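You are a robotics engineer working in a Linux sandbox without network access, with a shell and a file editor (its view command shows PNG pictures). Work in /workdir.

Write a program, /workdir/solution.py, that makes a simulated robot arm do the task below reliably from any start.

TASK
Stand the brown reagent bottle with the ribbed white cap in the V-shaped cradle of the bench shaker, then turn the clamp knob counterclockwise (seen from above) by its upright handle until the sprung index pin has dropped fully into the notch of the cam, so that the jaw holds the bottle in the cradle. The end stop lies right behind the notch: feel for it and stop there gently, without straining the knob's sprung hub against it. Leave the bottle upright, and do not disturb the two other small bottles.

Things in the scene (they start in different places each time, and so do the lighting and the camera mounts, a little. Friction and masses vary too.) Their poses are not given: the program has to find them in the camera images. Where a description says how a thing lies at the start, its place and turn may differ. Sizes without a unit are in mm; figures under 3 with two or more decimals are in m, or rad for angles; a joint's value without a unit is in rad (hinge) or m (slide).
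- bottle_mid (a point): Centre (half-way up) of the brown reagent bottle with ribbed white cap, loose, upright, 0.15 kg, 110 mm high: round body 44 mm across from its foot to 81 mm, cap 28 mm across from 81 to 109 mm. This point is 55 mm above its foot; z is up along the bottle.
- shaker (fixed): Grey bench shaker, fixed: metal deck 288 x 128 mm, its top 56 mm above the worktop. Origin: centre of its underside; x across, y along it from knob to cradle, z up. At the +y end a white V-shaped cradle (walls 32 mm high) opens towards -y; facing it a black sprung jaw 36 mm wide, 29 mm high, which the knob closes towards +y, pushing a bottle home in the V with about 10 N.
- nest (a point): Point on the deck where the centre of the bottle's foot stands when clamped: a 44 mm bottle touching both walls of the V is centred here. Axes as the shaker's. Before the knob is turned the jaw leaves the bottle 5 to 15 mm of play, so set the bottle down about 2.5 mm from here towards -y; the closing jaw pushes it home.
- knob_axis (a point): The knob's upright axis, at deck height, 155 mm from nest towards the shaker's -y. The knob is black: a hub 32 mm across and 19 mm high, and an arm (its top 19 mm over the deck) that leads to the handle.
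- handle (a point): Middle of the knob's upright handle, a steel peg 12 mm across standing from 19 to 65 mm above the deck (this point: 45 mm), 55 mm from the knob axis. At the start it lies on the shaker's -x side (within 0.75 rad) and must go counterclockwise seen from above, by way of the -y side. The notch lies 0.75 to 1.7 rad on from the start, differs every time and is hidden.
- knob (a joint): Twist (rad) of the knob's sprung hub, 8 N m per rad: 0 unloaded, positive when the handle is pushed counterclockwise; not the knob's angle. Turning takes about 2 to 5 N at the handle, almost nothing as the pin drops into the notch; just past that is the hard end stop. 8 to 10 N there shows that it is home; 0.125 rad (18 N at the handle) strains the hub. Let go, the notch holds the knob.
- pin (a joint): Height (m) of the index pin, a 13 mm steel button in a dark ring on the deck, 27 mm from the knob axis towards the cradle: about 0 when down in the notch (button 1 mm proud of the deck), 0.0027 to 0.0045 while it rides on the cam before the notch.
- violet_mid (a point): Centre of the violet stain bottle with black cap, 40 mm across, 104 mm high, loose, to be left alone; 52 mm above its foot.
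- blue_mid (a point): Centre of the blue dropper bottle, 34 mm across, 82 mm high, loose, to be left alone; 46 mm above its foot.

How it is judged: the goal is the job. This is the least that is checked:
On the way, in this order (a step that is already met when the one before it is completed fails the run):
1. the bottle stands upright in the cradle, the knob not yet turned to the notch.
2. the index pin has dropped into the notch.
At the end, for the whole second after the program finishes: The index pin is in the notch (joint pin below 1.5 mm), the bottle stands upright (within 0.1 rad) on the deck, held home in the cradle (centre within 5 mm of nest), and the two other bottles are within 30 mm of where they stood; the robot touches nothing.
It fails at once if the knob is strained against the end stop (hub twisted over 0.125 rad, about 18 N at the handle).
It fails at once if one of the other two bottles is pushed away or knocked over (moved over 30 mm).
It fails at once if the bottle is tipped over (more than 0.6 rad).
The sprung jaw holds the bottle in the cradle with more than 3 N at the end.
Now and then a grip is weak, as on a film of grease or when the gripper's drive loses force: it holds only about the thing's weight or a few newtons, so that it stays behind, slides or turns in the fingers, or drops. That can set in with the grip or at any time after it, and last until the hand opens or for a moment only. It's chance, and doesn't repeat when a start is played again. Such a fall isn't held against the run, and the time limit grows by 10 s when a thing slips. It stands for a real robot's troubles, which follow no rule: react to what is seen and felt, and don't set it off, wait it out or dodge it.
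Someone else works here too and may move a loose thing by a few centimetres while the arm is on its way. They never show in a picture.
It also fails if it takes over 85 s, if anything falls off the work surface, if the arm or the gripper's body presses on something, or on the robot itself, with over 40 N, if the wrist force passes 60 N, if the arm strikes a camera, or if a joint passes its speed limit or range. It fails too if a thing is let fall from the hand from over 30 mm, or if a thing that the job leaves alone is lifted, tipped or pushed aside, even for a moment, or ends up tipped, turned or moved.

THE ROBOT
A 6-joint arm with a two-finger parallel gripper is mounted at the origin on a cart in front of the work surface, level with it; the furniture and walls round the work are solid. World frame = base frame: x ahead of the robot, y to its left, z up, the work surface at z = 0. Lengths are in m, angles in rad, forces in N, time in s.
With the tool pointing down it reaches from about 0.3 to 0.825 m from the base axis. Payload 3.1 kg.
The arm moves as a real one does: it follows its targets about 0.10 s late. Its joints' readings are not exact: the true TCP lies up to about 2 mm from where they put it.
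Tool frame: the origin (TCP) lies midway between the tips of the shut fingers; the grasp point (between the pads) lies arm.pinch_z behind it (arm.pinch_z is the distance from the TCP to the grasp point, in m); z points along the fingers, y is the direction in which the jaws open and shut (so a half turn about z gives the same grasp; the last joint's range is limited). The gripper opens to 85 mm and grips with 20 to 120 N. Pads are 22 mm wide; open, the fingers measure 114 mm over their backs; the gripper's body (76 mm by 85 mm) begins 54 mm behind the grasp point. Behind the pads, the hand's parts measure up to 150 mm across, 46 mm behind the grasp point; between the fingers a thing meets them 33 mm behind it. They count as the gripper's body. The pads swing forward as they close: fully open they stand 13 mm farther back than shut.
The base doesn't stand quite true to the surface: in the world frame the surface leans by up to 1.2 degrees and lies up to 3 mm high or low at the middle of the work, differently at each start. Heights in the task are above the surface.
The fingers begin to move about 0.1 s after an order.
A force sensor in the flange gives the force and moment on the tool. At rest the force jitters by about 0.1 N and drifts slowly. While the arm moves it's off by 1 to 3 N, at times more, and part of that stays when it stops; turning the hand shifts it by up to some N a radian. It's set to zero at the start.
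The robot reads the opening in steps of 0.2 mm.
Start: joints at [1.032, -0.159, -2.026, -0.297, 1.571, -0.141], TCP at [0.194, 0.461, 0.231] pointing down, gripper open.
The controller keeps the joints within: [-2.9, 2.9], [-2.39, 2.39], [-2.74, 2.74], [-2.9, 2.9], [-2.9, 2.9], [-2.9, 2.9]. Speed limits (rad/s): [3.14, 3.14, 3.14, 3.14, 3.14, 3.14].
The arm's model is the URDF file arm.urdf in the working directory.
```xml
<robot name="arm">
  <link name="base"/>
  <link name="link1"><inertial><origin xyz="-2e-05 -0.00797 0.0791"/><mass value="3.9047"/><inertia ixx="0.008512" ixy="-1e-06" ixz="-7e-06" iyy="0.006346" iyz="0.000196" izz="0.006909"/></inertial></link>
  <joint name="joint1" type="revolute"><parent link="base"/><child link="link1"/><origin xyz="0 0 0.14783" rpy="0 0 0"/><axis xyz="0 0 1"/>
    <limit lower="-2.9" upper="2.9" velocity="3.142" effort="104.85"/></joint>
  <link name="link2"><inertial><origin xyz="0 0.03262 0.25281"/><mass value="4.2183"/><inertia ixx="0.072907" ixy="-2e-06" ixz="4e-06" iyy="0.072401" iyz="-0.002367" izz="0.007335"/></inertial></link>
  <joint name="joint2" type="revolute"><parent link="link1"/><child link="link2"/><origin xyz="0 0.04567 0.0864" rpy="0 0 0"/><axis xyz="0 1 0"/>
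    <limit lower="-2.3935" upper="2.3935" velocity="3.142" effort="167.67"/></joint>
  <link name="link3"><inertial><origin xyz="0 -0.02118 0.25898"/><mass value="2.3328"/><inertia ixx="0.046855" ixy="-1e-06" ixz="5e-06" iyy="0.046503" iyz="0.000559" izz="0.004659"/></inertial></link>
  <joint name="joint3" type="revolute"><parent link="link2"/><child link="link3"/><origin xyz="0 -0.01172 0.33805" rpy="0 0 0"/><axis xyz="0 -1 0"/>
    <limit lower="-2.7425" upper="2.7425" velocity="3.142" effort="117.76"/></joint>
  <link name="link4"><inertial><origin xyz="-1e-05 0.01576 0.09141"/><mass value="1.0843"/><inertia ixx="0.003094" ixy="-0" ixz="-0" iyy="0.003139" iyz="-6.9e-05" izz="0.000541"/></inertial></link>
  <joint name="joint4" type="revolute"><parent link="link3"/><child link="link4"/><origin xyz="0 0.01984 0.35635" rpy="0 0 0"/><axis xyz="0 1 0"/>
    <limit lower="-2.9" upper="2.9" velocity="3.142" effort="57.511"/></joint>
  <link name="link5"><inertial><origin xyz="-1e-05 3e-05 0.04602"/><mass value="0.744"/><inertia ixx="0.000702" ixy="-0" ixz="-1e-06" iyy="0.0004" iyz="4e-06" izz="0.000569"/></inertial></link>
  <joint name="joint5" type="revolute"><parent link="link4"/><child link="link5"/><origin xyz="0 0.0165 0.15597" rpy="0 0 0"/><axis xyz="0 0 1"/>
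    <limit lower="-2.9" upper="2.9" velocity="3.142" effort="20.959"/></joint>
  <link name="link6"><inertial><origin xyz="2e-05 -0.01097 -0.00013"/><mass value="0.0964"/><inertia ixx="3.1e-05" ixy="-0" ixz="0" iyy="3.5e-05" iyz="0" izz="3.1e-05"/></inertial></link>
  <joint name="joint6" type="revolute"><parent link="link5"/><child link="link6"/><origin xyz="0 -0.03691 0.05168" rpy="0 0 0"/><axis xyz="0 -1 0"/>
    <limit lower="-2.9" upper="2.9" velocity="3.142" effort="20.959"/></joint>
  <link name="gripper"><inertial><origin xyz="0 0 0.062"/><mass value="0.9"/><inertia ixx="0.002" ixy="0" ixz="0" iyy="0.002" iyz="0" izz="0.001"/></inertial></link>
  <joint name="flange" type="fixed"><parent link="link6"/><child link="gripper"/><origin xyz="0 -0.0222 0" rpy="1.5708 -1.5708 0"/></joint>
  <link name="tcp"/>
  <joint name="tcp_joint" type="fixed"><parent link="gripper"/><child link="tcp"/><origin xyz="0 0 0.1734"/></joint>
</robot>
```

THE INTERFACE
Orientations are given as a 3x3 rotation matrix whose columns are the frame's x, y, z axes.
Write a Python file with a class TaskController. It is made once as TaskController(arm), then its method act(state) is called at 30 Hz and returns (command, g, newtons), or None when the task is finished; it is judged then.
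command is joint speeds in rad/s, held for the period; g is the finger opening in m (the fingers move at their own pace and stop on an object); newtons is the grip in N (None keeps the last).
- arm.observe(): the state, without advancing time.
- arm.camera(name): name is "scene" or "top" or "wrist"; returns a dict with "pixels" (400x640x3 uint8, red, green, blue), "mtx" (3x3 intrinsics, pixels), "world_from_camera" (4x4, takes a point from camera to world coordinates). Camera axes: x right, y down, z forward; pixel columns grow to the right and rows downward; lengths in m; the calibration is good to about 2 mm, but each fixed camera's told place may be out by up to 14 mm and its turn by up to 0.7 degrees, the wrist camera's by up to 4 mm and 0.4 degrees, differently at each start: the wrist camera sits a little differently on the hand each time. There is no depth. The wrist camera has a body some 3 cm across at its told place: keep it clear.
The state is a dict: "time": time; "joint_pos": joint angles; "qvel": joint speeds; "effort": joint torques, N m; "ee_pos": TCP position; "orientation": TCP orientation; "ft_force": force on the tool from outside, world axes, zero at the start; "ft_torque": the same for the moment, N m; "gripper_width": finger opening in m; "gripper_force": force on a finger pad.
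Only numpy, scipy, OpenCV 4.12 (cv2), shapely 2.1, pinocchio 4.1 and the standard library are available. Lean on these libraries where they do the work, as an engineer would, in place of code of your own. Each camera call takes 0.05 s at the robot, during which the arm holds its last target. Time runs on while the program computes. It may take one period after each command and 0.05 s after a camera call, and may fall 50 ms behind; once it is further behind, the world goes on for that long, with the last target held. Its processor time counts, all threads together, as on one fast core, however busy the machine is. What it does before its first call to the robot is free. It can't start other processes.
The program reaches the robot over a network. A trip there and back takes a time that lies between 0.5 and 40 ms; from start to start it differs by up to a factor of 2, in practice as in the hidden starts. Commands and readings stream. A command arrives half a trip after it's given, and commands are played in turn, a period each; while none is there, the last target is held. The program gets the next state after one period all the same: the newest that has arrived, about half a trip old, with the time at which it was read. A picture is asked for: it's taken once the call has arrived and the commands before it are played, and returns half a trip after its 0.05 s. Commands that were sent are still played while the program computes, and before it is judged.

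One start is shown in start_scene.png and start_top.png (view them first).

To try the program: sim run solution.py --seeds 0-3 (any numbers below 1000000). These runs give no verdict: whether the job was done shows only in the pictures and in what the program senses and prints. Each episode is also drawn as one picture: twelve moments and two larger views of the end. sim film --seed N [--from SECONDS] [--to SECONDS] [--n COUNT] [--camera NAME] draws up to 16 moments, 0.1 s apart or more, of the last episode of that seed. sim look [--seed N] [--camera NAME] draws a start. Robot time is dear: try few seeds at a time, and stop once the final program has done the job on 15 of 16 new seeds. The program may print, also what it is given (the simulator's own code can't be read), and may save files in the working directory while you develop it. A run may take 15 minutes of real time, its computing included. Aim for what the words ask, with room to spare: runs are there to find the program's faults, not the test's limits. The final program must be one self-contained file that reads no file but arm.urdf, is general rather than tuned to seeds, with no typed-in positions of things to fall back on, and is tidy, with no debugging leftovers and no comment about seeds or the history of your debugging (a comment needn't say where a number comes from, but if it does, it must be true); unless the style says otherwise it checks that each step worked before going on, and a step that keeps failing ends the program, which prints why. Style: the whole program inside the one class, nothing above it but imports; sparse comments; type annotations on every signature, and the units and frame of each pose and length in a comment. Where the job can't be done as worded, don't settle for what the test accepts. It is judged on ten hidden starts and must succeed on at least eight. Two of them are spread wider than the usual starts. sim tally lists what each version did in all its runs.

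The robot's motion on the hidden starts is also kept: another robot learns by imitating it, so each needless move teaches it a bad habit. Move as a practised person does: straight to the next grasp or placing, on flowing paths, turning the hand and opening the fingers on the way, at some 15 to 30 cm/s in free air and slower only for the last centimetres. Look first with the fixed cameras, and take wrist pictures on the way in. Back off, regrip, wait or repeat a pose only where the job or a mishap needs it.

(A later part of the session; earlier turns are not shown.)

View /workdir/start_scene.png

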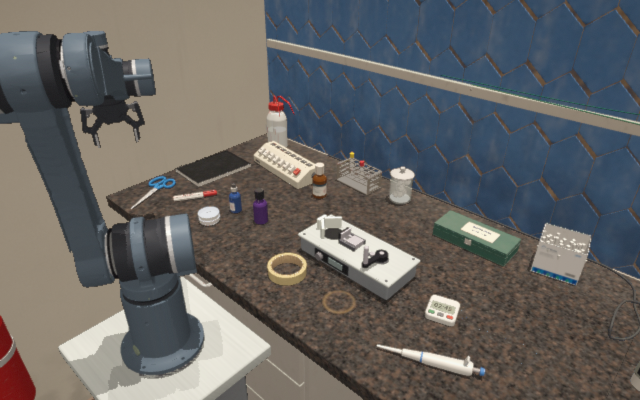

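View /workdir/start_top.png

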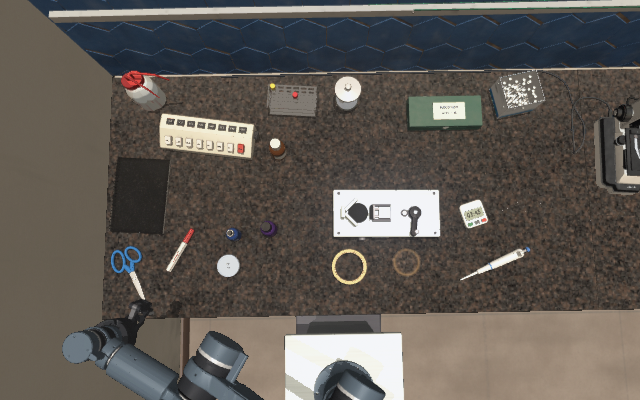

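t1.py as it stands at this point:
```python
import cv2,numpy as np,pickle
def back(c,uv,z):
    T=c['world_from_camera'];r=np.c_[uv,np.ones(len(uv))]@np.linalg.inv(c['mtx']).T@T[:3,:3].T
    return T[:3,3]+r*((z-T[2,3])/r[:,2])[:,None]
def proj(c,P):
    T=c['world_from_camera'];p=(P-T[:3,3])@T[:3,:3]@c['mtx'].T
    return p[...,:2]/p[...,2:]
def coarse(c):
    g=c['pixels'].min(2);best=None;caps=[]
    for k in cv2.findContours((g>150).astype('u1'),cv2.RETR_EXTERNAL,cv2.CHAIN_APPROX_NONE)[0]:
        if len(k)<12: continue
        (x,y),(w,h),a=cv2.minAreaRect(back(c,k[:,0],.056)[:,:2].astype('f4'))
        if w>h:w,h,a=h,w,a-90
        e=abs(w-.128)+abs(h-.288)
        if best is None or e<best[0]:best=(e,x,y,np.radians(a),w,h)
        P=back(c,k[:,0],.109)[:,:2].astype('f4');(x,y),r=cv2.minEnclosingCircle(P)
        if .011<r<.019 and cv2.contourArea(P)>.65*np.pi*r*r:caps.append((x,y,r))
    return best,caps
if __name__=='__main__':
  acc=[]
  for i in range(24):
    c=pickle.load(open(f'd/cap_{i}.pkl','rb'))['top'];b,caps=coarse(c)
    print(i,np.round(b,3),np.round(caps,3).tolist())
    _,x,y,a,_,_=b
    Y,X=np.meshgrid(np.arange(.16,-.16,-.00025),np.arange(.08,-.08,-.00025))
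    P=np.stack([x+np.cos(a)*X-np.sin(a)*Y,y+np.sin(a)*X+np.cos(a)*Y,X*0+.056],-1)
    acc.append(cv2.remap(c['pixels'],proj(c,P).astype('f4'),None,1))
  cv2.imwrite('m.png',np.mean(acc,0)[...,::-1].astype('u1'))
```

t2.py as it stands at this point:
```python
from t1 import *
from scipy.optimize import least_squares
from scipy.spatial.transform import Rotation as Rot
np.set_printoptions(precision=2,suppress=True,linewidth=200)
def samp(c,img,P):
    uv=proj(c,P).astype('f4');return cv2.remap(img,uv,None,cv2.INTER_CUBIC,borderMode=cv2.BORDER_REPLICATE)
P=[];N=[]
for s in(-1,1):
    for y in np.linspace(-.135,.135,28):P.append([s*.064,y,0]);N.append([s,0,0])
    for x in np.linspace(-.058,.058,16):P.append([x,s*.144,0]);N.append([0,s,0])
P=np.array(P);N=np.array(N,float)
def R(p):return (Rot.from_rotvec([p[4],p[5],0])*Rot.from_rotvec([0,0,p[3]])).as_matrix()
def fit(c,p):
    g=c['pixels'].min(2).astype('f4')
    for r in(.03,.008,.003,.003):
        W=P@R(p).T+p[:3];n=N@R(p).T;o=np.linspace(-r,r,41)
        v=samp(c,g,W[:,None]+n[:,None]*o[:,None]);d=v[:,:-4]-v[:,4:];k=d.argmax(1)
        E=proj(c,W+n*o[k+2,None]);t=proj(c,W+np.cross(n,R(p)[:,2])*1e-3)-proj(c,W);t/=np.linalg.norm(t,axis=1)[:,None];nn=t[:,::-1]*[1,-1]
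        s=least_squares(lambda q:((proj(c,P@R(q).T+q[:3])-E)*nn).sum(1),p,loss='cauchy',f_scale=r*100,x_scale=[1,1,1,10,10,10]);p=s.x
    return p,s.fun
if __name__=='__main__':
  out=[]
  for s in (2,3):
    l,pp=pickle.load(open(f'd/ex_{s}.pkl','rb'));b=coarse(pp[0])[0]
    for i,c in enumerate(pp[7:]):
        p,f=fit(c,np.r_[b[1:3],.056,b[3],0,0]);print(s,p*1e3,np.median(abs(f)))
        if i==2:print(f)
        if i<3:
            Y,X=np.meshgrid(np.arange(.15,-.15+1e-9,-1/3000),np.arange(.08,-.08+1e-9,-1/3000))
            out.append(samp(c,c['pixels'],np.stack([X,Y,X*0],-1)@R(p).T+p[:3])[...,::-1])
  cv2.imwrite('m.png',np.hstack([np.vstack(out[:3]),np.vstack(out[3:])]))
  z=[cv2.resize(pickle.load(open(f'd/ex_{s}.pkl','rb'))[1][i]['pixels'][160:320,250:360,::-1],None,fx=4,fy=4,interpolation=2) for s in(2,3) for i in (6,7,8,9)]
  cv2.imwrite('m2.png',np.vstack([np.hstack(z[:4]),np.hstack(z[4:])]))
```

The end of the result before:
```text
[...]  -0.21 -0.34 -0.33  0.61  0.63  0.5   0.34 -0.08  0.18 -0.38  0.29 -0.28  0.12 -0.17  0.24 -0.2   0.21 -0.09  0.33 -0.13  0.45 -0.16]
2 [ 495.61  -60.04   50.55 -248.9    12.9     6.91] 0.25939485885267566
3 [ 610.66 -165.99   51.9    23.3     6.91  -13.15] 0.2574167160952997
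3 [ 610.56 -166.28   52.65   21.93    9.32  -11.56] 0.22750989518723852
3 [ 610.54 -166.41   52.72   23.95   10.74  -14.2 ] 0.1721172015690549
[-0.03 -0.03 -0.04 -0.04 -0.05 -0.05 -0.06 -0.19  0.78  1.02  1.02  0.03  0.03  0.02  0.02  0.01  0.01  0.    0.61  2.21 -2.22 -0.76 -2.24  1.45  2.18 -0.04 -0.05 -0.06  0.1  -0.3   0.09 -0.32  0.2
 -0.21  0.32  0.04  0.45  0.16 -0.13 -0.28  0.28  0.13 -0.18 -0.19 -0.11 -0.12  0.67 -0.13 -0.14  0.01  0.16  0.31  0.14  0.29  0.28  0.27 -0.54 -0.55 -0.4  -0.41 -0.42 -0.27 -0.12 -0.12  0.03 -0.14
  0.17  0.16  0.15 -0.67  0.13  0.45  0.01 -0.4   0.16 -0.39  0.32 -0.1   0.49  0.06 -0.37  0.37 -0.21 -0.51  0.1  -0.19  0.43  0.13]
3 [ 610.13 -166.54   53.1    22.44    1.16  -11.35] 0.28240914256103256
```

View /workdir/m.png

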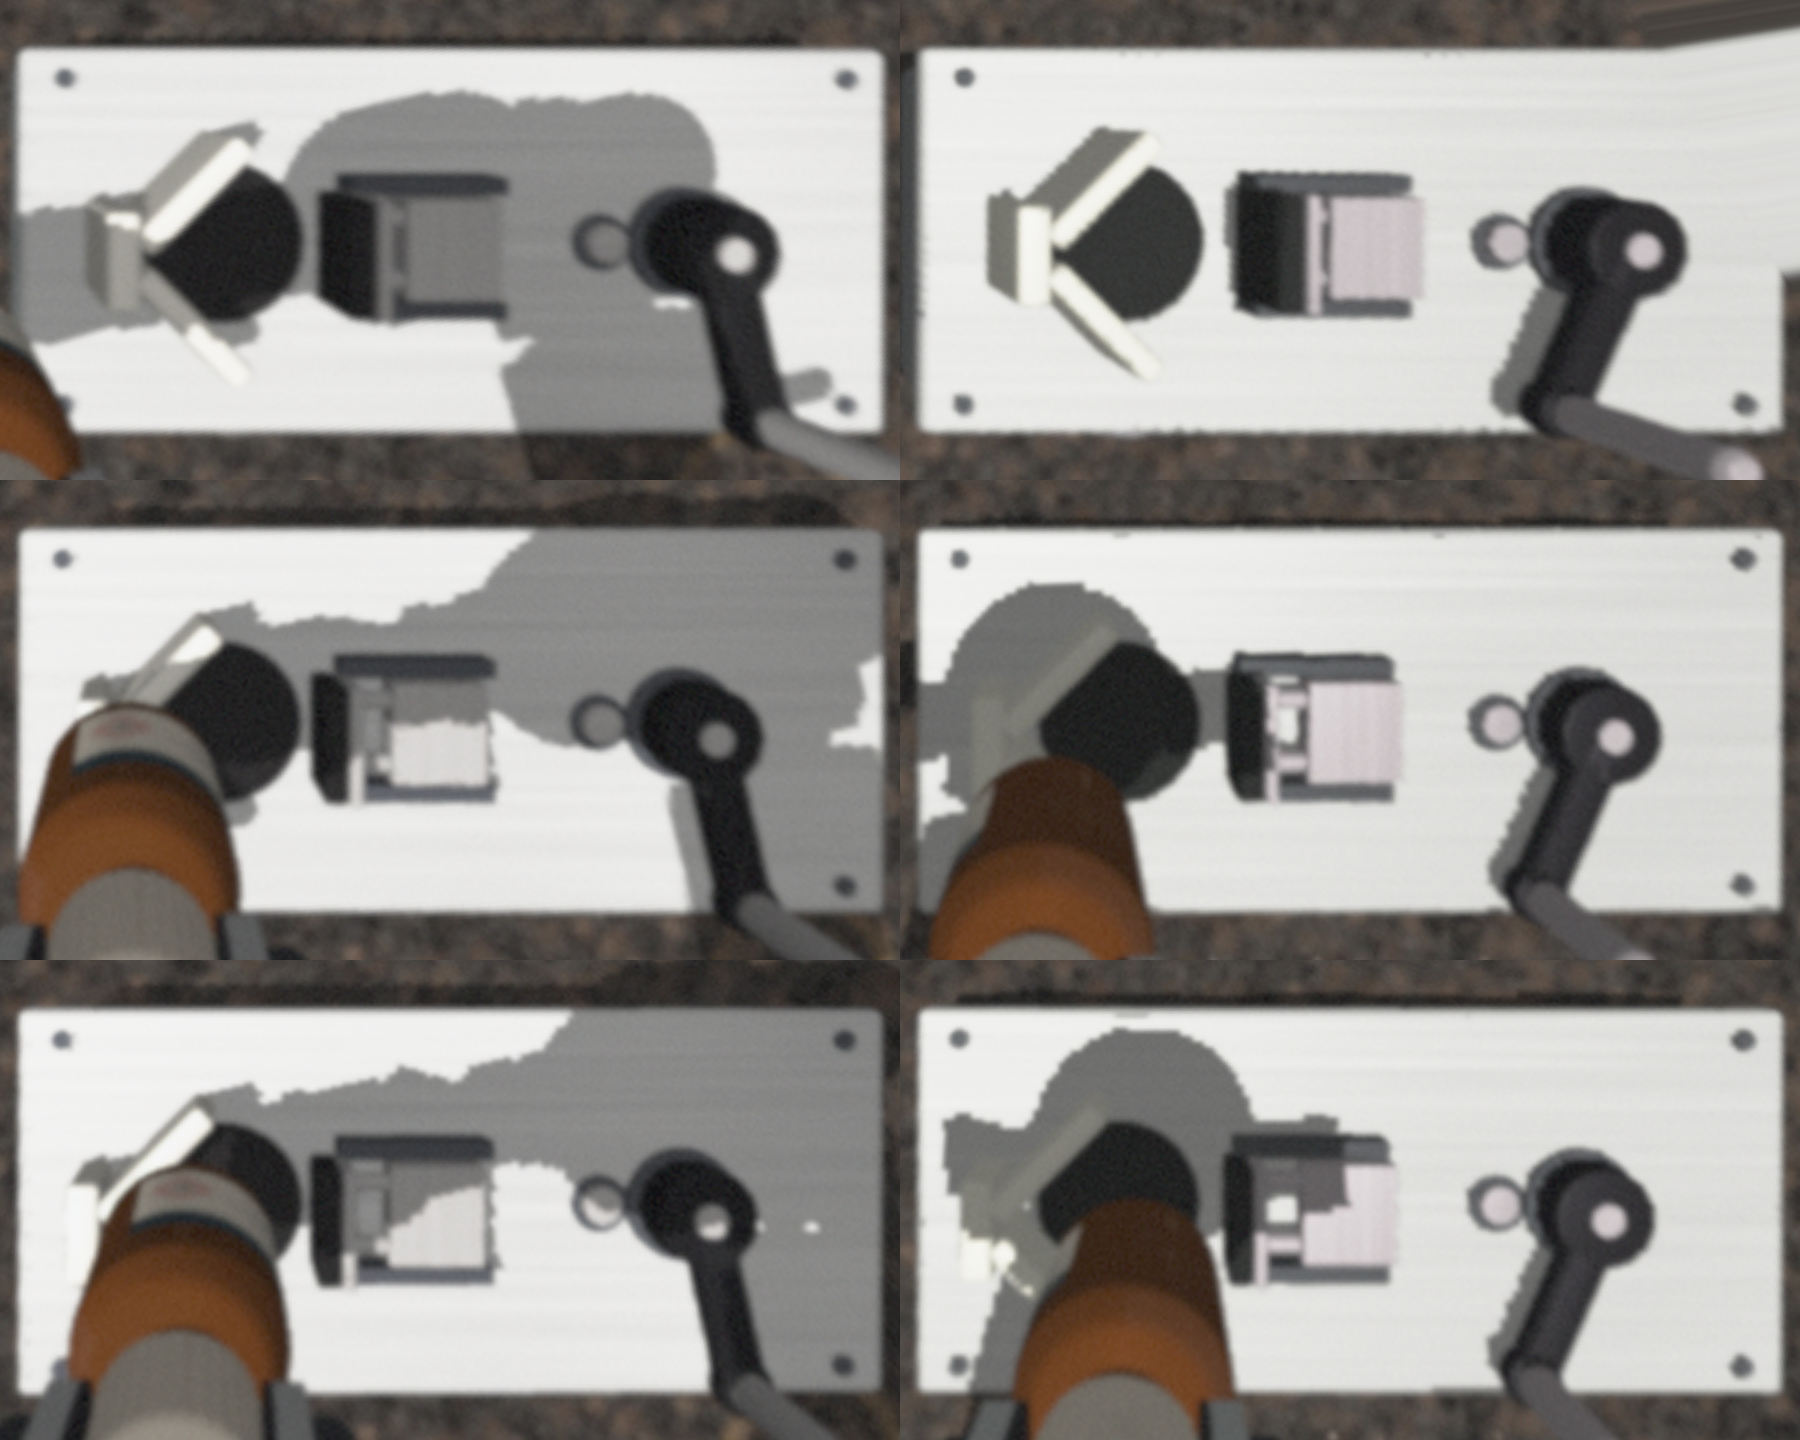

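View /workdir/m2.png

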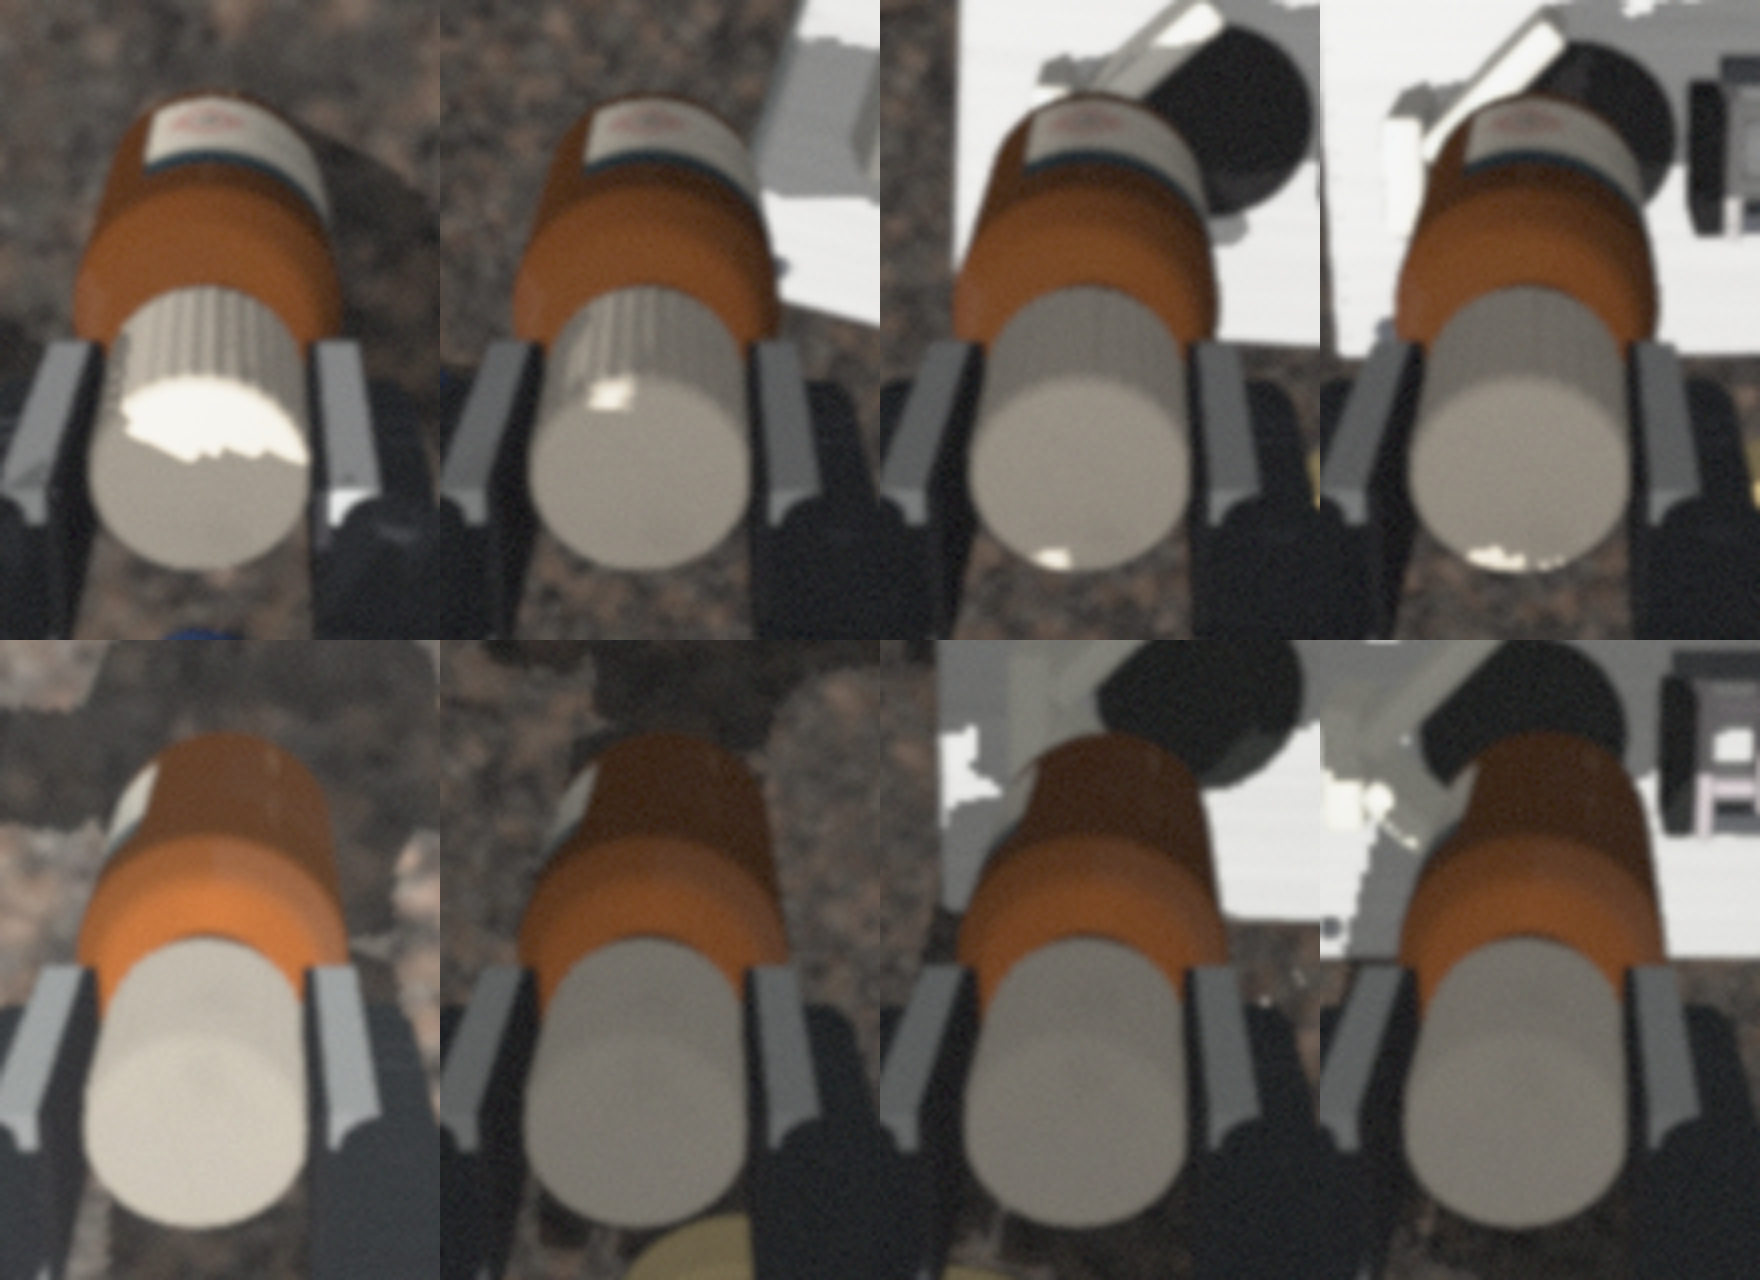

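```bash
cd /workdir; cat > solution.py <<'E'
from collections import deque
from collections.abc import Callable, Generator
from typing import Any

import cv2
import numpy as np
import pinocchio as pin
from scipy.ndimage import gaussian_filter1d
from scipy.optimize import least_squares


class TaskController:
    """Stands the reagent bottle in the shaker's cradle and turns the clamp knob home.

    Units are m, rad, N and s, and the frame is the world's, unless a comment says otherwise.
    A hand pose is (x, y, z, yaw): the TCP and the heading of the tool's x axis, tool pointing down.
    A body pose is (x, y, z, yaw, lean about x, lean about y).
    Bottle frame: origin at the centre of the foot, z up along the bottle.
    Deck frame: origin at the centre of the deck's top, y from knob to cradle, z up.
    """

    class Failure(Exception):
        """A step that could not be completed."""

    DT = 1 / 30
    LAG = 0.2  # from a command to its effect in the readings
    START_JOINTS = np.array([1.032, -0.159, -2.026, -0.297, 1.571, -0.141])
    JOINT_PLAY = 0.01
    JOINT_SPEED = 2.4  # rad/s
    WRIST_RANGE = 2.78
    REACH = (0.3, 0.825)  # from the base axis

    # Bottle frame, m.
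    BODY_RADIUS, CAP_RADIUS = 0.022, 0.0137
    SHOULDER, CAP_BOTTOM, CAP_TOP = 0.074, 0.082, 0.109
    GRASP_HEIGHT = 0.088  # of the fingertips

    # Deck frame, m.
    DECK_HALF = (0.064, 0.144)
    NEST = np.array([0.0, 0.080, 0.0])
    SET_DOWN = NEST - [0.0, 0.003, 0.0]
    KNOB = NEST - [0.0, 0.155, 0.0]
    WALL_TOP, JAW_TOP, HANDLE_TOP = 0.032, 0.029, 0.065
    CRANK = 0.055  # knob axis to handle
    TURN_HEIGHT = 0.034  # of the fingertips

    # Above the worktop, m.
    DECK_HEIGHT = 0.056
    CARRY_HEIGHT = 0.125  # of the bottle's foot, clear of the other bottles

    # Finger openings, m. The handle is held loosely, so the stiff arm cannot bind the crank.
    OPEN_CAP, OPEN_HANDLE, ROUND_HANDLE = 0.058, 0.040, 0.015

    GRIP = 35.0
    HUB_STIFFNESS = 8.0 / CRANK  # N at the handle per rad
    HOME_FORCE = 9.0
    TRIES = 4

    def __init__(self, arm: Any) -> None:
        cv2.setNumThreads(1)
        self.arm = arm
        self.model = pin.buildModelFromUrdf("arm.urdf")
        self.data = self.model.createData()
        self.tcp = self.model.getFrameId("tcp")
        self.state: dict[str, Any] = {}
        self.joints = self.START_JOINTS.copy()  # commanded
        self.hand = np.zeros(4)  # commanded hand pose
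        self.tilt = np.zeros(3)  # rotation vector of the hand's initial tilt, faded out
        self.strokes: list[list[Any]] = []  # [hand pose change, periods, periods played]
        self.opening = self.OPEN_CAP
        self.wrenches: deque[np.ndarray] = deque(maxlen=8)
        self.camera_from_tool = np.eye(4)
        self.script = self._job()

    def act(self, state: dict[str, Any]) -> tuple[np.ndarray, float, float] | None:
        self.state = state
        self.wrenches.append(np.r_[state["ft_force"], state["ft_torque"]])
        try:
            next(self.script)
        except StopIteration:
            return None
        except self.Failure as failure:
            print(f"Giving up: {failure}")
            return None
        self._play_strokes()
        return self._joint_speeds(), self.opening, self.GRIP

    # The job

    def _job(self) -> Generator[None, None, None]:
        self._start()
        for _ in range(self.TRIES):
            view = self._look("top")
            deck, bottle = self._find_deck(view), self._find_bottle(view)
            if deck is not None and bottle is not None:
                break
            yield
        else:
            raise self.Failure(f"the {'shaker' if deck is None else 'bottle'} is not to be seen")

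        for _ in range(self.TRIES):
            bottle = yield from self._pick(bottle)
            if self._holding():
                deck, placed = yield from self._place(bottle, deck)
                if placed:
                    break
            print("The bottle is neither in the hand nor in the cradle: looking for it again.")
            bottle = yield from self._search(deck)
        else:
            raise self.Failure("the bottle could not be brought into the cradle")

        angle = yield from self._reach_handle(deck)
        yield from self._turn(deck, angle)

    def _start(self) -> None:
        measured = self.state["joint_pos"]
        self.joints = np.clip(self.START_JOINTS, measured - self.JOINT_PLAY, measured + self.JOINT_PLAY)
        tool = self._forward(self.joints)
        self.hand = np.r_[tool.translation, np.arctan2(tool.rotation[1, 0], tool.rotation[0, 0])]
        self.tilt = pin.log3(tool.rotation @ self._pointing_down(self.hand[3]).T)
        camera = self.arm.camera("wrist")["world_from_camera"]
        self.camera_from_tool = np.linalg.inv(camera) @ self._forward(measured).homogeneous

    def _pick(self, bottle: np.ndarray) -> Generator[None, None, np.ndarray]:
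        """Closes the fingers on the cap; takes and returns the bottle's body pose."""
        self.opening = self.OPEN_CAP
        yaw = self._grasp_yaw(bottle, min(self._goal()[3], np.arctan2(bottle[1], bottle[0])))
        duration = self._move(np.r_[bottle[:2], bottle[2] + self.CAP_TOP + 0.04, yaw])
        yield from self._run(duration - 0.2)

        for attempt in range(self.TRIES):
            seen = self._find_bottle(self._look("wrist"), bottle[:3], 0.09)
            if seen is None:
                return bottle
            bottle = seen
            grasp = bottle[:3] + [0, 0, self.GRASP_HEIGHT]
            miss = self.state["orientation"].T @ (grasp - self.state["ee_pos"])  # tool frame
            if attempt and np.all(np.abs(miss) < [0.005, 0.007, 0.006]):
                break
            yaw = self._grasp_yaw(bottle, yaw)
            if attempt and np.hypot(*miss[:2]) > 0.015:
                yield from self._run(self._move_z(bottle[2] + self.CAP_TOP + 0.02))
            duration = self._move(np.r_[grasp[:2], self._goal()[2], yaw])
            yield from self._run(duration - 0.45)
            if (yield from self._run(self._move_z(grasp[2], 0.85) + 0.1, self._bump())):
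                yield from self._back_up()
        else:
            return bottle

        self.opening = 0.0
        yield from self._run(1.0, self._fingers_stopped)
        yield from self._run(0.1)
        return bottle

    def _place(self, bottle: np.ndarray, deck: np.ndarray) -> Generator[None, None, tuple[np.ndarray, bool]]:
        """Takes body poses; returns the deck's refined pose and whether the bottle stands in the cradle."""
        height = max(bottle[2], deck[2] - self.DECK_HEIGHT) + self.CARRY_HEIGHT + self.GRASP_HEIGHT
        self._move_z(height, 0.95)
        if (yield from self._run(0.5, self._lost)):
            return deck, False
        yaw = self._nearest(deck[3], self.hand[3], np.pi)
        duration = self._move(np.r_[self._to_world(deck, self.SET_DOWN)[:2], height, yaw])
        if (yield from self._run(duration - 0.15, self._lost)):
            return deck, False

        for _ in range(self.TRIES):
            view = self._look("wrist")
            fitted = self._refine_deck(view, deck)
            yield
            foot = self._held_foot(view)
            if fitted is not None and foot is not None:
                break
            if (yield from self._run(0.15, self._lost)):
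                return deck, False
        else:
            raise self.Failure("the wrist camera cannot make out the deck and the held bottle")
        deck = fitted
        self.handle_angle = self._find_handle(view, deck)

        if not (yield from self._lower(deck, foot)):
            return deck, False
        self.opening = self.OPEN_CAP
        yield from self._run(0.25)
        nest = self._to_world(deck, self.SET_DOWN)
        seen = self._find_bottle(self._look("wrist"), nest, 0.03)
        return deck, seen is not None and bool(np.linalg.norm(seen[:3] - nest) < 0.015)

    def _lower(self, deck: np.ndarray, foot: np.ndarray) -> Generator[None, None, bool]:
        """Sets the foot (tool frame) down in the cradle; False if the bottle is lost on the way."""
        target = self._to_world(deck, self.SET_DOWN + [0, 0, self.WALL_TOP])
        floor = target[2] - self.WALL_TOP
        for _ in range(self.TRIES + 2):
            yaw = self._goal()[3]
            above = target + [0, 0, 0.006] - self._pointing_down(yaw) @ foot
            duration = self._move(np.r_[above[:2], self._goal()[2], yaw])
            self._move_z(above[2], duration + 0.3)
            if (yield from self._run(duration + self.LAG, self._lost)):
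                return False

            zero, speed, aligned = self._wrench(4), 0.0, False
            deadline = self.state["time"] + 2.0
            while (load := self._wrench(2) - zero)[2] < 3.5:
                if self._lost():
                    return False
                position = self.state["ee_pos"] + self.state["orientation"] @ foot
                height = self._goal()[2] - foot[2] - floor
                if height < -0.012:
                    return True
                if height > self.JAW_TOP - 0.002:
                    # The joints have play: steer by the measured pose until the foot is inside the rim.
                    error = (target - position)[:2]
                    self.hand[:2] += np.clip(3.0 * error, -0.007, 0.007) * self.DT
                    aligned = aligned or np.hypot(*error) < 0.0012 or self.state["time"] > deadline
                    wanted = 0.012 if aligned or height > self.WALL_TOP + 0.004 else 0.0
                else:
                    wanted = float(np.clip(6.0 * (height - 0.002), 0.008, 0.05))
                speed = min(wanted, speed + 0.25 * self.DT)
                self.hand[2] -= speed * self.DT
                yield

            position = self.state["ee_pos"] + self.state["orientation"] @ foot
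            if position[2] - floor < self.JAW_TOP / 2:
                self._move_z(self.state["ee_pos"][2], 0.1)
                return True
            print("The bottle touched the cradle's rim: moving it over.")
            target[:2] -= 0.002 * self._contact_side(load, position)
            yield from self._run(self._move_z(self.state["ee_pos"][2] + 0.004, 0.2))
        raise self.Failure("the bottle keeps catching on the cradle")

    def _contact_side(self, load: np.ndarray, foot: np.ndarray) -> np.ndarray:
        """Level unit vector from the foot's centre to where the wrench (about the flange) acts."""
        pin.framesForwardKinematics(self.model, self.data, self.state["joint_pos"])
        flange = self.data.oMf[self.model.getFrameId("gripper")].translation
        moment = load[3:] - np.cross(foot - flange, load[:3])
        return np.array([-moment[1], moment[0]]) / (np.hypot(*moment[:2]) + 1e-9)

    def _search(self, deck: np.ndarray) -> Generator[None, None, np.ndarray]:
        """Returns the body pose of the bottle after a mishap."""
        self._brake()
        self.opening = self.OPEN_CAP
        yield from self._run(self._move_z(max(self._goal()[2], deck[2] + self.CAP_TOP + 0.04)) + self.LAG)
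        for attempt in range(self.TRIES):
            for camera in ("wrist", "top", "scene"):
                view = self._look(camera)
                bottle = self._find_bottle(view)
                if bottle is None:
                    bottle = self._find_bottle(view, deck[:3], self.DECK_HALF[1])
                if bottle is not None:
                    return bottle
            yield from self._run(self._move_z(self._goal()[2] + 0.04) + self.LAG)
        raise self.Failure("the bottle is not standing anywhere in sight")

    def _reach_handle(self, deck: np.ndarray) -> Generator[None, None, float]:
        """Puts the fingers either side of the handle; returns its bearing from the knob axis, deck frame."""
        angle = self.handle_angle
        clear = deck[2] + self.CAP_TOP + 0.022
        self._move_z(clear, 0.5)
        yield from self._run(0.3)
        for _ in range(self.TRIES):
            pose = self._handle_pose(deck, angle, 0.0)
            duration = self._move(np.r_[pose[:2], self._goal()[2], pose[3]])
            yield from self._run(0.3)
            self.opening = self.OPEN_HANDLE
            yield from self._run(duration - 0.8)
            if not (yield from self._run(self._move_z(pose[2], 1.1), self._bump())):
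                return angle
            yield from self._back_up()
            angle = self._find_handle(self._look("wrist"), deck)
        raise self.Failure("the fingers cannot get round the handle")

    def _turn(self, deck: np.ndarray, angle: float) -> Generator[None, None, None]:
        """Turns the handle from its bearing (deck frame) to the end stop, and lets go."""
        self.opening = self.ROUND_HANDLE
        yield from self._run(0.15)
        zero = self._wrench(4)
        turned, speed, held = 0.0, 0.0, 0
        recent = deque([0.0], maxlen=round(self.LAG / self.DT))
        deadline = self.state["time"] + 20.0
        while held < 6 and turned < 2.15 and self.state["time"] < deadline:
            bearing = deck[3] + angle + turned
            force = (self._wrench(2) - zero)[:2] @ [-np.sin(bearing), np.cos(bearing)]
            coming = force + self.HUB_STIFFNESS * (turned - recent[0])
            wanted = min(0.25, (11.0 - coming) / self.HUB_STIFFNESS / 0.1)
            if force < 7.0:
                wanted = max(wanted, min(0.7, 3.0 * (0.65 - turned)))
            speed = min(wanted, speed + 2.5 * self.DT)
            step = speed * self.DT
            self.hand += self._handle_pose(deck, angle, turned + step) - self._handle_pose(deck, angle, turned)
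            turned += step
            recent.append(turned)
            held = held + 1 if force > self.HOME_FORCE else 0
            yield

        self.opening = self.OPEN_HANDLE
        yield from self._run(0.25)
        yield from self._run(self._move_z(deck[2] + self.HANDLE_TOP + 0.03) + self.LAG)
        if held < 6:
            raise self.Failure("the knob's end stop was not felt")

    def _handle_pose(self, deck: np.ndarray, angle: float, turned: float) -> np.ndarray:
        """Hand pose at the handle once it has turned on from its first bearing (deck frame)."""
        bearing = angle + turned
        offset = [self.CRANK * np.cos(bearing), self.CRANK * np.sin(bearing), self.TURN_HEIGHT]
        axis = self._to_world(deck, self.KNOB)
        neutral = np.arctan2(axis[1], axis[0]) - 0.1  # heading with the last joint mid-range
        yaw = self._nearest(deck[3] + angle, neutral + 0.3, np.pi) + 0.8 * turned
        return np.r_[self._to_world(deck, self.KNOB + offset), min(yaw, neutral + self.WRIST_RANGE - 0.12)]

    def _grasp_yaw(self, bottle: np.ndarray, preferred: float) -> float:
        """Heading near the preferred one that keeps the fingers off the blue and violet bottles."""
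        hsv = cv2.cvtColor(cv2.blur(self.view["pixels"], (3, 3)), cv2.COLOR_RGB2HSV)
        pixels = 2 * np.argwhere(cv2.inRange(hsv[::2, ::2], (100, 80, 30), (150, 255, 255)))[:, ::-1]
        others = self._on_plane(self.view, pixels, bottle[2] + 0.06)[:, :2] - bottle[:2]
        others = others[np.linalg.norm(others, axis=1) < 0.08]
        if len(others) == 0:
            return preferred
        yaws = preferred + np.linspace(-1.3, 1.3, 27)
        backs = (self.OPEN_CAP / 2 + 0.008) * np.c_[np.sin(yaws), -np.cos(yaws)]
        room = np.linalg.norm(np.r_[others, -others][None] - backs[:, None], axis=2).min(axis=1)
        return float(yaws[np.argmax(np.minimum(room, 0.022) - 0.005 * np.abs(yaws - preferred))])

    # Touch

    def _wrench(self, count: int) -> np.ndarray:
        return np.mean(list(self.wrenches)[-count:], axis=0)

    def _bump(self) -> Callable[[], bool]:
        zero = self._wrench(8)

        def bumped() -> bool:
            return bool(self.state["ft_force"][2] - zero[2] > 8.0)

        return bumped

    def _fingers_stopped(self) -> bool:
        return self.state["gripper_force"] > 0.6 * self.GRIP or self._lost()

    def _holding(self) -> bool:
        return abs(self.state["gripper_width"] - 2 * self.CAP_RADIUS) < 0.004

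    def _lost(self) -> bool:
        return self.state["gripper_width"] < 2 * self.CAP_RADIUS - 0.006

    # Motion: overlapping minimum-jerk strokes add up to one flowing path.

    @staticmethod
    def _ease(phase: float) -> float:
        return phase**3 * (10 - 15 * phase + 6 * phase**2)

    @staticmethod
    def _nearest(angle: float, reference: float, period: float) -> float:
        return angle + period * round((reference - angle) / period)

    @staticmethod
    def _pointing_down(yaw: float) -> np.ndarray:
        return pin.rpy.rpyToMatrix(np.pi, 0.0, yaw)

    def _goal(self) -> np.ndarray:
        """Hand pose once all strokes are played."""
        return self.hand + sum(change * (1 - self._ease(done / count)) for change, count, done in self.strokes)

    def _move(self, pose: np.ndarray, duration: float | None = None) -> float:
        """Starts a stroke to a hand pose and returns its duration."""
        change = pose - self._goal()
        if duration is None:
            distance, turn = np.linalg.norm(change[:3]), abs(change[3])
            duration = max(0.4, 2.8 * np.sqrt(distance), distance / 0.2, 0.3 + turn / 1.1)
        self.strokes.append([change, round(duration / self.DT), 0])
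        return duration

    def _move_z(self, height: float, duration: float | None = None) -> float:
        pose = self._goal()
        pose[2] = height
        return self._move(pose, duration)

    def _brake(self, periods: int = 6) -> None:
        """Replaces the strokes by the second half of one that has the present velocity."""
        step = self._stroke_step()
        self.strokes = [[step * 2 * periods / 1.875, 2 * periods, periods]]

    def _back_up(self) -> Generator[None, None, None]:
        print("The fingers met something: backing off.")
        self.strokes = []
        self._move_z(self.state["ee_pos"][2], 0.1)
        yield from self._run(self._move_z(self.state["ee_pos"][2] + 0.03) + self.LAG)

    def _run(self, duration: float, until: Callable[[], bool] | None = None) -> Generator[None, None, bool]:
        """Lets the motion go on; True if the condition cut it short."""
        for _ in range(round(duration / self.DT)):
            if until is not None and until():
                return True
            yield
        return False

    def _stroke_step(self) -> np.ndarray:
        step = np.zeros(4)
        for change, count, done in self.strokes:
            step += change * (self._ease((done + 1) / count) - self._ease(done / count))
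        return step

    def _play_strokes(self) -> None:
        self.hand = self.hand + self._stroke_step()
        self.strokes = [[change, count, done + 1] for change, count, done in self.strokes if done + 1 < count]
        self.tilt *= 0.9

    def _forward(self, joints: np.ndarray) -> pin.SE3:
        pin.framesForwardKinematics(self.model, self.data, joints)
        return self.data.oMf[self.tcp].copy()

    def _joint_speeds(self) -> np.ndarray:
        rotation = pin.exp3(self.tilt) @ self._pointing_down(self.hand[3])
        joints = self.joints.copy()
        for _ in range(3):
            tool = self._forward(joints)
            error = np.r_[self.hand[:3] - tool.translation, pin.log3(rotation @ tool.rotation.T)]
            jacobian = pin.computeFrameJacobian(self.model, self.data, joints, self.tcp, pin.LOCAL_WORLD_ALIGNED)
            joints += np.linalg.solve(jacobian.T @ jacobian + 1e-5 * np.eye(6), jacobian.T @ error)
        joints = np.clip(joints, self.model.lowerPositionLimit + 0.05, self.model.upperPositionLimit - 0.05)
        speeds = (joints - self.joints) / self.DT
        speeds /= max(1.0, np.abs(speeds).max() / self.JOINT_SPEED)
        self.joints = self.joints + speeds * self.DT
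        return speeds

    # Vision

    def _look(self, camera: str) -> dict[str, Any]:
        """Takes a picture and adds its whiteness and brownness planes."""
        view = dict(self.arm.camera(camera))
        red, green, blue = cv2.split(view["pixels"].astype(np.float32))
        view["planes"] = cv2.merge([np.minimum(np.minimum(red, green), blue), red - blue])
        self.view = view
        return view

    @staticmethod
    def _rotation(pose: np.ndarray) -> np.ndarray:
        return pin.exp3(np.array([pose[4], pose[5], 0.0])) @ pin.rpy.rpyToMatrix(0.0, 0.0, pose[3])

    def _to_world(self, pose: np.ndarray, points: np.ndarray) -> np.ndarray:
        return points @ self._rotation(pose).T + pose[:3]

    @staticmethod
    def _project(view: dict[str, Any], points: np.ndarray) -> np.ndarray:
        camera = view["world_from_camera"]
        rays = (points - camera[:3, 3]) @ (camera[:3, :3] @ view["mtx"].T)
        return rays[..., :2] / np.maximum(rays[..., 2:], 1e-3)

    @staticmethod
    def _on_plane(view: dict[str, Any], pixels: np.ndarray, height: float) -> np.ndarray:
        camera = view["world_from_camera"]
        rays = np.c_[pixels, np.ones(len(pixels))] @ (camera[:3, :3] @ np.linalg.inv(view["mtx"])).T
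        return camera[:3, 3] + rays * (height - camera[2, 3]) / rays[:, 2:]

    def _sample(self, view: dict[str, Any], points: np.ndarray) -> np.ndarray:
        """Whiteness and brownness at a 2-D array of world points; NaN outside the picture."""
        pixels = self._project(view, points).astype(np.float32)
        return cv2.remap(view["planes"], pixels, None, cv2.INTER_LINEAR, borderValue=(np.nan, np.nan))

    @staticmethod
    def _grid(centre: np.ndarray, span: float, step: float) -> np.ndarray:
        offsets = step * np.arange(-round(span / step), round(span / step) + 1)
        return centre + np.stack(np.meshgrid(offsets, offsets, [0.0], indexing="ij"), axis=-1)[:, :, 0]

    @staticmethod
    def _ring(count: int) -> np.ndarray:
        angles = np.linspace(0, 2 * np.pi, count, endpoint=False)
        return np.c_[np.cos(angles), np.sin(angles), np.zeros(count)]

    def _contrast(self, view: dict[str, Any], outlines: np.ndarray, across: np.ndarray) -> np.ndarray:
        """For each outline, how consistently (-1 to 1) it is whiter inside than outside."""
        inner, outer = (self._sample(view, outlines + side * across)[..., 0] + 10 for side in (-1, 1))
        return np.nan_to_num(np.tanh(2.5 * np.log(inner / outer))).mean(axis=1)

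    def _fit(
        self,
        view: dict[str, Any],
        pose: np.ndarray,
        edges: tuple[np.ndarray, np.ndarray, np.ndarray],
        spread: list[float],
        reaches: tuple[float, ...],
    ) -> tuple[np.ndarray, float]:
        """Fits a body pose to the picture; also returns the share of the edge points that were matched.

        edges: points and outward normals in the body's frame, and the plane that falls across each.
        spread: how far each of the pose's values may be off. reaches: how far to search in each round.
        """
        points, normals, planes = edges
        prior, rows = pose.copy(), np.arange(len(points))

        def residuals(trial: np.ndarray) -> np.ndarray:
            misses = ((self._project(view, self._to_world(trial, points)) - found) * across).sum(axis=1)
            return np.r_[misses[valid], 0.5 * (trial - prior) / spread]

        for reach in reaches:
            offsets = np.linspace(-reach, reach, 61)
            lines = self._to_world(pose, points[:, None] + normals[:, None] * offsets[:, None])
            pixels = self._project(view, lines)
            across = pixels[:, -1] - pixels[:, 0]
            lengths = np.linalg.norm(across, axis=1, keepdims=True)
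            across = across / lengths
            pitch = np.median(lengths) / (len(offsets) - 1)  # pixels
            profiles = self._sample(view, lines)[rows, :, planes]
            fall = np.nan_to_num(-gaussian_filter1d(profiles, 0.7 / pitch, order=1, mode="nearest") / pitch)
            found, valid = pixels[rows, fall.argmax(axis=1)], fall.max(axis=1) > 2.5
            scale = max(0.5, 4 * pitch)
            result = least_squares(residuals, pose, x_scale=spread, loss="cauchy", f_scale=scale, max_nfev=6)
            pose = result.x
        return pose, float(np.sum(np.abs(result.fun[:-6]) < 1.0) / len(points))

    def _deck_edges(self) -> tuple[np.ndarray, np.ndarray, np.ndarray]:
        half_x, half_y = self.DECK_HALF
        points, normals = [], []
        for side in (-1.0, 1.0):
            points += [[side * half_x, y, 0] for y in np.linspace(-0.95, 0.95, 44) * half_y]
            points += [[x, side * half_y, 0] for x in np.linspace(-0.9, 0.9, 24) * half_x]
            normals += [[side, 0, 0]] * 44 + [[0, side, 0]] * 24
        return np.array(points), np.array(normals), np.zeros(len(points), int)

    def _find_deck(self, view: dict[str, Any]) -> np.ndarray | None:
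        """Body pose of the deck: a light rectangle with the cradle's dark mat and the dark hub on it."""
        step = 0.008
        grid = self._grid(np.array([0.0, 0.0, self.DECK_HEIGHT]), self.REACH[1] + 0.1, step)
        grid = grid[grid[:, 0, 0] > self.REACH[0] - 0.1]
        white = np.nan_to_num(self._sample(view, grid)[..., 0])
        white = np.clip(white / np.percentile(white, 99), 0.3, 0.75)
        window = self._grid(np.zeros(3), 0.18, step)
        best, pose = -np.inf, np.zeros(6)
        for yaw in np.arange(-np.pi, np.pi, np.pi / 24):
            local = window @ pin.rpy.rpyToMatrix(0.0, 0.0, yaw)
            outside = (np.abs(local[..., :2]) - self.DECK_HALF).max(axis=2)
            dark = (outside > 0) & (outside < 0.016)
            dark |= np.linalg.norm(local - self.SET_DOWN, axis=2) < 0.026
            dark |= np.linalg.norm(local - self.KNOB, axis=2) < 0.016
            light = (outside <= 0) & ~dark
            kernel = (light / light.sum() - dark / dark.sum()).astype(np.float32)
            _, score, _, (column, row) = cv2.minMaxLoc(cv2.filter2D(white, -1, kernel, borderType=cv2.BORDER_REPLICATE))
            if score > best:
                best, pose = score, np.r_[grid[row, column], yaw, 0.0, 0.0]
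        pose, matched = self._fit(view, pose, self._deck_edges(), [0.02, 0.02, 1e-4, 0.1, 1e-3, 1e-3], (0.016, 0.008))
        return pose if matched > 0.5 else None

    def _refine_deck(self, view: dict[str, Any], deck: np.ndarray) -> np.ndarray | None:
        edges = self._deck_edges()
        shifts = self._grid(np.zeros(3), 0.04, 0.004).reshape(-1, 1, 3)
        across = 0.005 * edges[1][::2] @ self._rotation(deck).T
        scores = self._contrast(view, self._to_world(deck, edges[0][::2]) + shifts, across)
        pose = deck + np.r_[shifts[scores.argmax(), 0], 0, 0, 0]
        pose, matched = self._fit(view, pose, edges, [0.02, 0.02, 0.01, 0.05, 0.012, 0.012], (0.009, 0.004, 0.003))
        return pose if matched > 0.55 else None

    def _bottle_edges(
        self, view: dict[str, Any], pose: np.ndarray, with_body: bool
    ) -> tuple[np.ndarray, np.ndarray, np.ndarray]:
        """Outline of the cap, and of the foot if asked for, as the camera sees it (bottle frame)."""
        ring, up = self._ring(48), np.array([0.0, 0.0, 1.0])
        eye = ring @ self._rotation(pose).T @ (view["world_from_camera"][:3, 3] - pose[:3])
        cap = self.CAP_RADIUS * ring + np.where(eye > self.CAP_RADIUS, self.CAP_BOTTOM, self.CAP_TOP)[:, None] * up
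        front = ring[(eye > self.BODY_RADIUS) & with_body]
        foot = self.BODY_RADIUS * front + 0.003 * up
        return np.r_[cap, foot], np.r_[ring, front], np.repeat([0, 1], [len(cap), len(foot)])

    def _find_bottle(
        self, view: dict[str, Any], near: np.ndarray | None = None, span: float = 0.0
    ) -> np.ndarray | None:
        """Body pose of the upright bottle with its foot near a point, or anywhere on the worktop in reach."""
        if near is None:
            feet = self._grid(np.zeros(3), self.REACH[1], 0.004)
            feet = feet[feet[:, 0, 0] > 0.2]
        else:
            feet = self._grid(near, span, 0.003)
        white, brown = cv2.split(self._sample(view, feet + [0, 0, self.CAP_TOP]))
        feet = feet[(white > 1.3 * np.median(view["planes"][::8, ::8, 0]).clip(0, 60)) & (brown < 0.4 * white)]
        feet = feet[np.linalg.norm(feet[:, :2], axis=1) < self.REACH[1]][:30000, None]
        if len(feet) == 0:
            return None

        ring = self._ring(12)
        white, brown = cv2.split(self._sample(view, feet + 0.018 * ring + [0, 0, self.SHOULDER]))
        shoulder = ((brown > 0.8 * white) & (brown > 20)).mean(axis=1)
        feet, shoulder = feet[shoulder > 0.2], shoulder[shoulder > 0.2]
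        if len(feet) == 0:
            return None

        ring = self._ring(24)
        outlines = feet + self.CAP_RADIUS * ring
        facing = ((view["world_from_camera"][:3, 3] - outlines) * ring).sum(axis=2) > 0
        outlines[..., 2] += np.where(facing, self.CAP_BOTTOM, self.CAP_TOP)
        contrast = self._contrast(view, outlines, 0.0035 * ring)
        best = np.argmax(contrast + 0.3 * shoulder)
        if contrast[best] < 0.6:
            return None
        pose = np.r_[feet[best, 0], 0.0, 0.0, 0.0]
        close = np.linalg.norm(view["world_from_camera"][:3, 3] - pose[:3]) < 0.4
        spread = [0.01, 0.01, 0.01 if close else 1e-4, 1e-4, 1e-4, 1e-4]
        pose, matched = self._fit(view, pose, self._bottle_edges(view, pose, False), spread, (0.005, 0.003))
        return pose if matched > 0.5 else None

    def _held_foot(self, view: dict[str, Any]) -> np.ndarray | None:
        """Centre of the held bottle's foot in the tool frame; the camera's error in it equals that in the deck."""
        tool = view["world_from_camera"] @ self.camera_from_tool
        pose = np.r_[tool[:3, 3] + self.GRASP_HEIGHT * tool[:3, 2], 0.0, 0.0, 0.0]
        points, normals, _ = self._bottle_edges(view, pose, False)
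        layers = [self._grid(np.array([0, 0, z]), 0.01, 0.002) for z in np.arange(-0.016, 0.009, 0.004)]
        shifts = np.reshape(layers, (-1, 1, 3))
        scores = self._contrast(view, pose[:3] + points[::2] + shifts, 0.0012 * normals[::2])
        pose[:3] += shifts[scores.argmax(), 0]
        pose, _ = self._fit(view, pose, self._bottle_edges(view, pose, False), [0.01] * 3 + [1e-4] * 3, (0.002,))
        spread = [0.02, 0.02, 0.01, 1e-4, 0.1, 0.1]
        pose, matched = self._fit(view, pose, self._bottle_edges(view, pose, True), spread, (0.005, 0.0025))
        self.held = pose, matched
        return tool[:3, :3].T @ (pose[:3] - tool[:3, 3]) if matched > 0.5 else None

    def _find_handle(self, view: dict[str, Any], deck: np.ndarray) -> float:
        """Bearing of the knob's black arm from its axis, deck frame."""
        angles = np.pi + np.linspace(-1.1, 1.1, 111)
        patch = np.array([[x, y, 0.015] for x in np.linspace(0.024, 0.048, 7) for y in np.linspace(-0.01, 0.01, 9)])
        arms = np.array([self._to_world(np.r_[self.KNOB, angle, 0, 0], patch) for angle in angles])
        shade = np.log(np.nan_to_num(self._sample(view, self._to_world(deck, arms))[..., 0], nan=255) + 10).mean(axis=1)
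        if np.median(shade) - shade.min() < 0.3:
            raise self.Failure("the knob's handle is not to be seen")
        return float(angles[gaussian_filter1d(shade, 2).argmin()])
E
cat > t3.py <<'E'
import pickle,time,numpy as np,sys
from solution import TaskController as C
np.set_printoptions(precision=1,suppress=True,linewidth=200)
class A:
    def camera(s,n):return s.c
a=A();c=C(a)
def V(x):a.c=x;return c._look('')
if __name__=='__main__':
  from t1 import coarse
  for i in range(24):
    d=pickle.load(open(f'd/cap_{i}.pkl','rb'));t=time.time();v=V(d['top']);k=c._find_deck(v);t1=time.time();b=c._find_bottle(v);t2=time.time();r=coarse(v)
    print(i,k*1e3,(k[[0,1,3]]-r[0][1:4])*1e3,None if b is None else (b[:2]-r[1][0][:2])*1e3,'%.2f %.2f'%(c._find_handle(v,k)-np.pi,c._grasp_yaw(b,.5) if b is not None else 0),'%.3f %.3f'%(t1-t,t2-t1),[None if (x:=c._find_bottle(V(d[n]))) is None else (x[:2]-r[1][0][:2])*1e3 for n in('scene','wrist')])
  a.c=d['wrist'];c.state=d['st'];c._start()
  for s in(2,3):
    l,p=pickle.load(open(f'd/ex_{s}.pkl','rb'));v=V(p[0]);k=c._find_deck(v);b=c._find_bottle(v)
    for x in p[1:7]:t=time.time();r=c._find_bottle(V(x),b[:3],.09);print(r is not None and r*1e3,time.time()-t)
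    for x in p[7:10]:t=time.time();v=V(x);r=c._refine_deck(v,k);t1=time.time();print(r*1e3,c._held_foot(v)*1e3,c.held[0][4:]*1e3,c.held[1],c._find_handle(v,r)-np.pi,t1-t,time.time()-t1)
E
python3 t3.py
```

```text
0 [ 629.7  -79.3   56.  -303.     0.     0.1] [ 4.5 -1.4 -0.8] [1.4 0.9] 0.58 0.50 0.108 0.022 [array([ 9.5, 13.6]), array([-6.5, -4.1])]
1 [625.4  20.2  56.  218.    0.    0.5] [ 0.3 -1.2 -1.9] [0.4 0. ] -0.30 0.50 0.099 0.012 [array([ 16.5, -13.2]), None]
2 [ 504.8  -53.9   56.  -255.     0.     0. ] [ 3.6 -1.2 -2.3] [0.  0.2] 0.34 0.50 0.095 0.013 [array([-10.7,  15.7]), None]
3 [ 611.4 -178.    56.    35.2   -0.     0. ] [ 5.2  0.  12.7] [0.7 0.3] -0.40 0.50 0.098 0.014 [array([-11.7,   6.1]), None]
4 [ 592.     8.    56.  -261.8    0.     0. ] [2.8 4.3 2.7] [-0.  -0.6] 0.14 0.50 0.114 0.013 [array([-0.4,  6. ]), None]
5 [ 568.9  -83.9   56.  -155.1    0.2    0.4] [ 0.4  1.6 -1.1] [0.3 0.3] -0.46 0.50 0.116 0.014 [None, None]
6 [594.4 -94.   56.  -87.6   0.1   0.2] [ 0.1 -0.1 -0.4] [-0. -0.] 0.50 0.50 0.116 0.015 [array([17.5, 28.3]), None]
7 [ 607.3 -104.1   56.  -174.3    0.2    0.1] [-0.  -0.  -0.7] [0.7 0.1] 0.04 0.50 0.119 0.014 [array([-1.1,  5. ]), None]
8 [493.1 -96.   56.  128.9  -0.    0.1] [ 0.2 -0.1 -0.6] [1.9 0.7] 0.28 0.50 0.117 0.015 [array([11.9,  1.4]), array([-1.6,  4.6])]
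Traceback (most recent call last):
  File "/workdir/t3.py", line 12, in <module>
    print(i,k*1e3,(k[[0,1,3]]-r[0][1:4])*1e3,None if b is None else (b[:2]-r[1][0][:2])*1e3,'%.2f %.2f'%(c._find_handle(v,k)-np.pi,c._grasp_yaw(b,.5) if b is not None else 0),'%.3f %.3f'%(t1-t,t2-t1),[None if (x:=c._find_bottle(V(d[n]))) is None else (x[:2]-r[1][0][:2])*1e3 for n in('scene','wrist')])
            ~^~~~
TypeError: unsupported operand type(s) for *: 'NoneType' and 'float'
```

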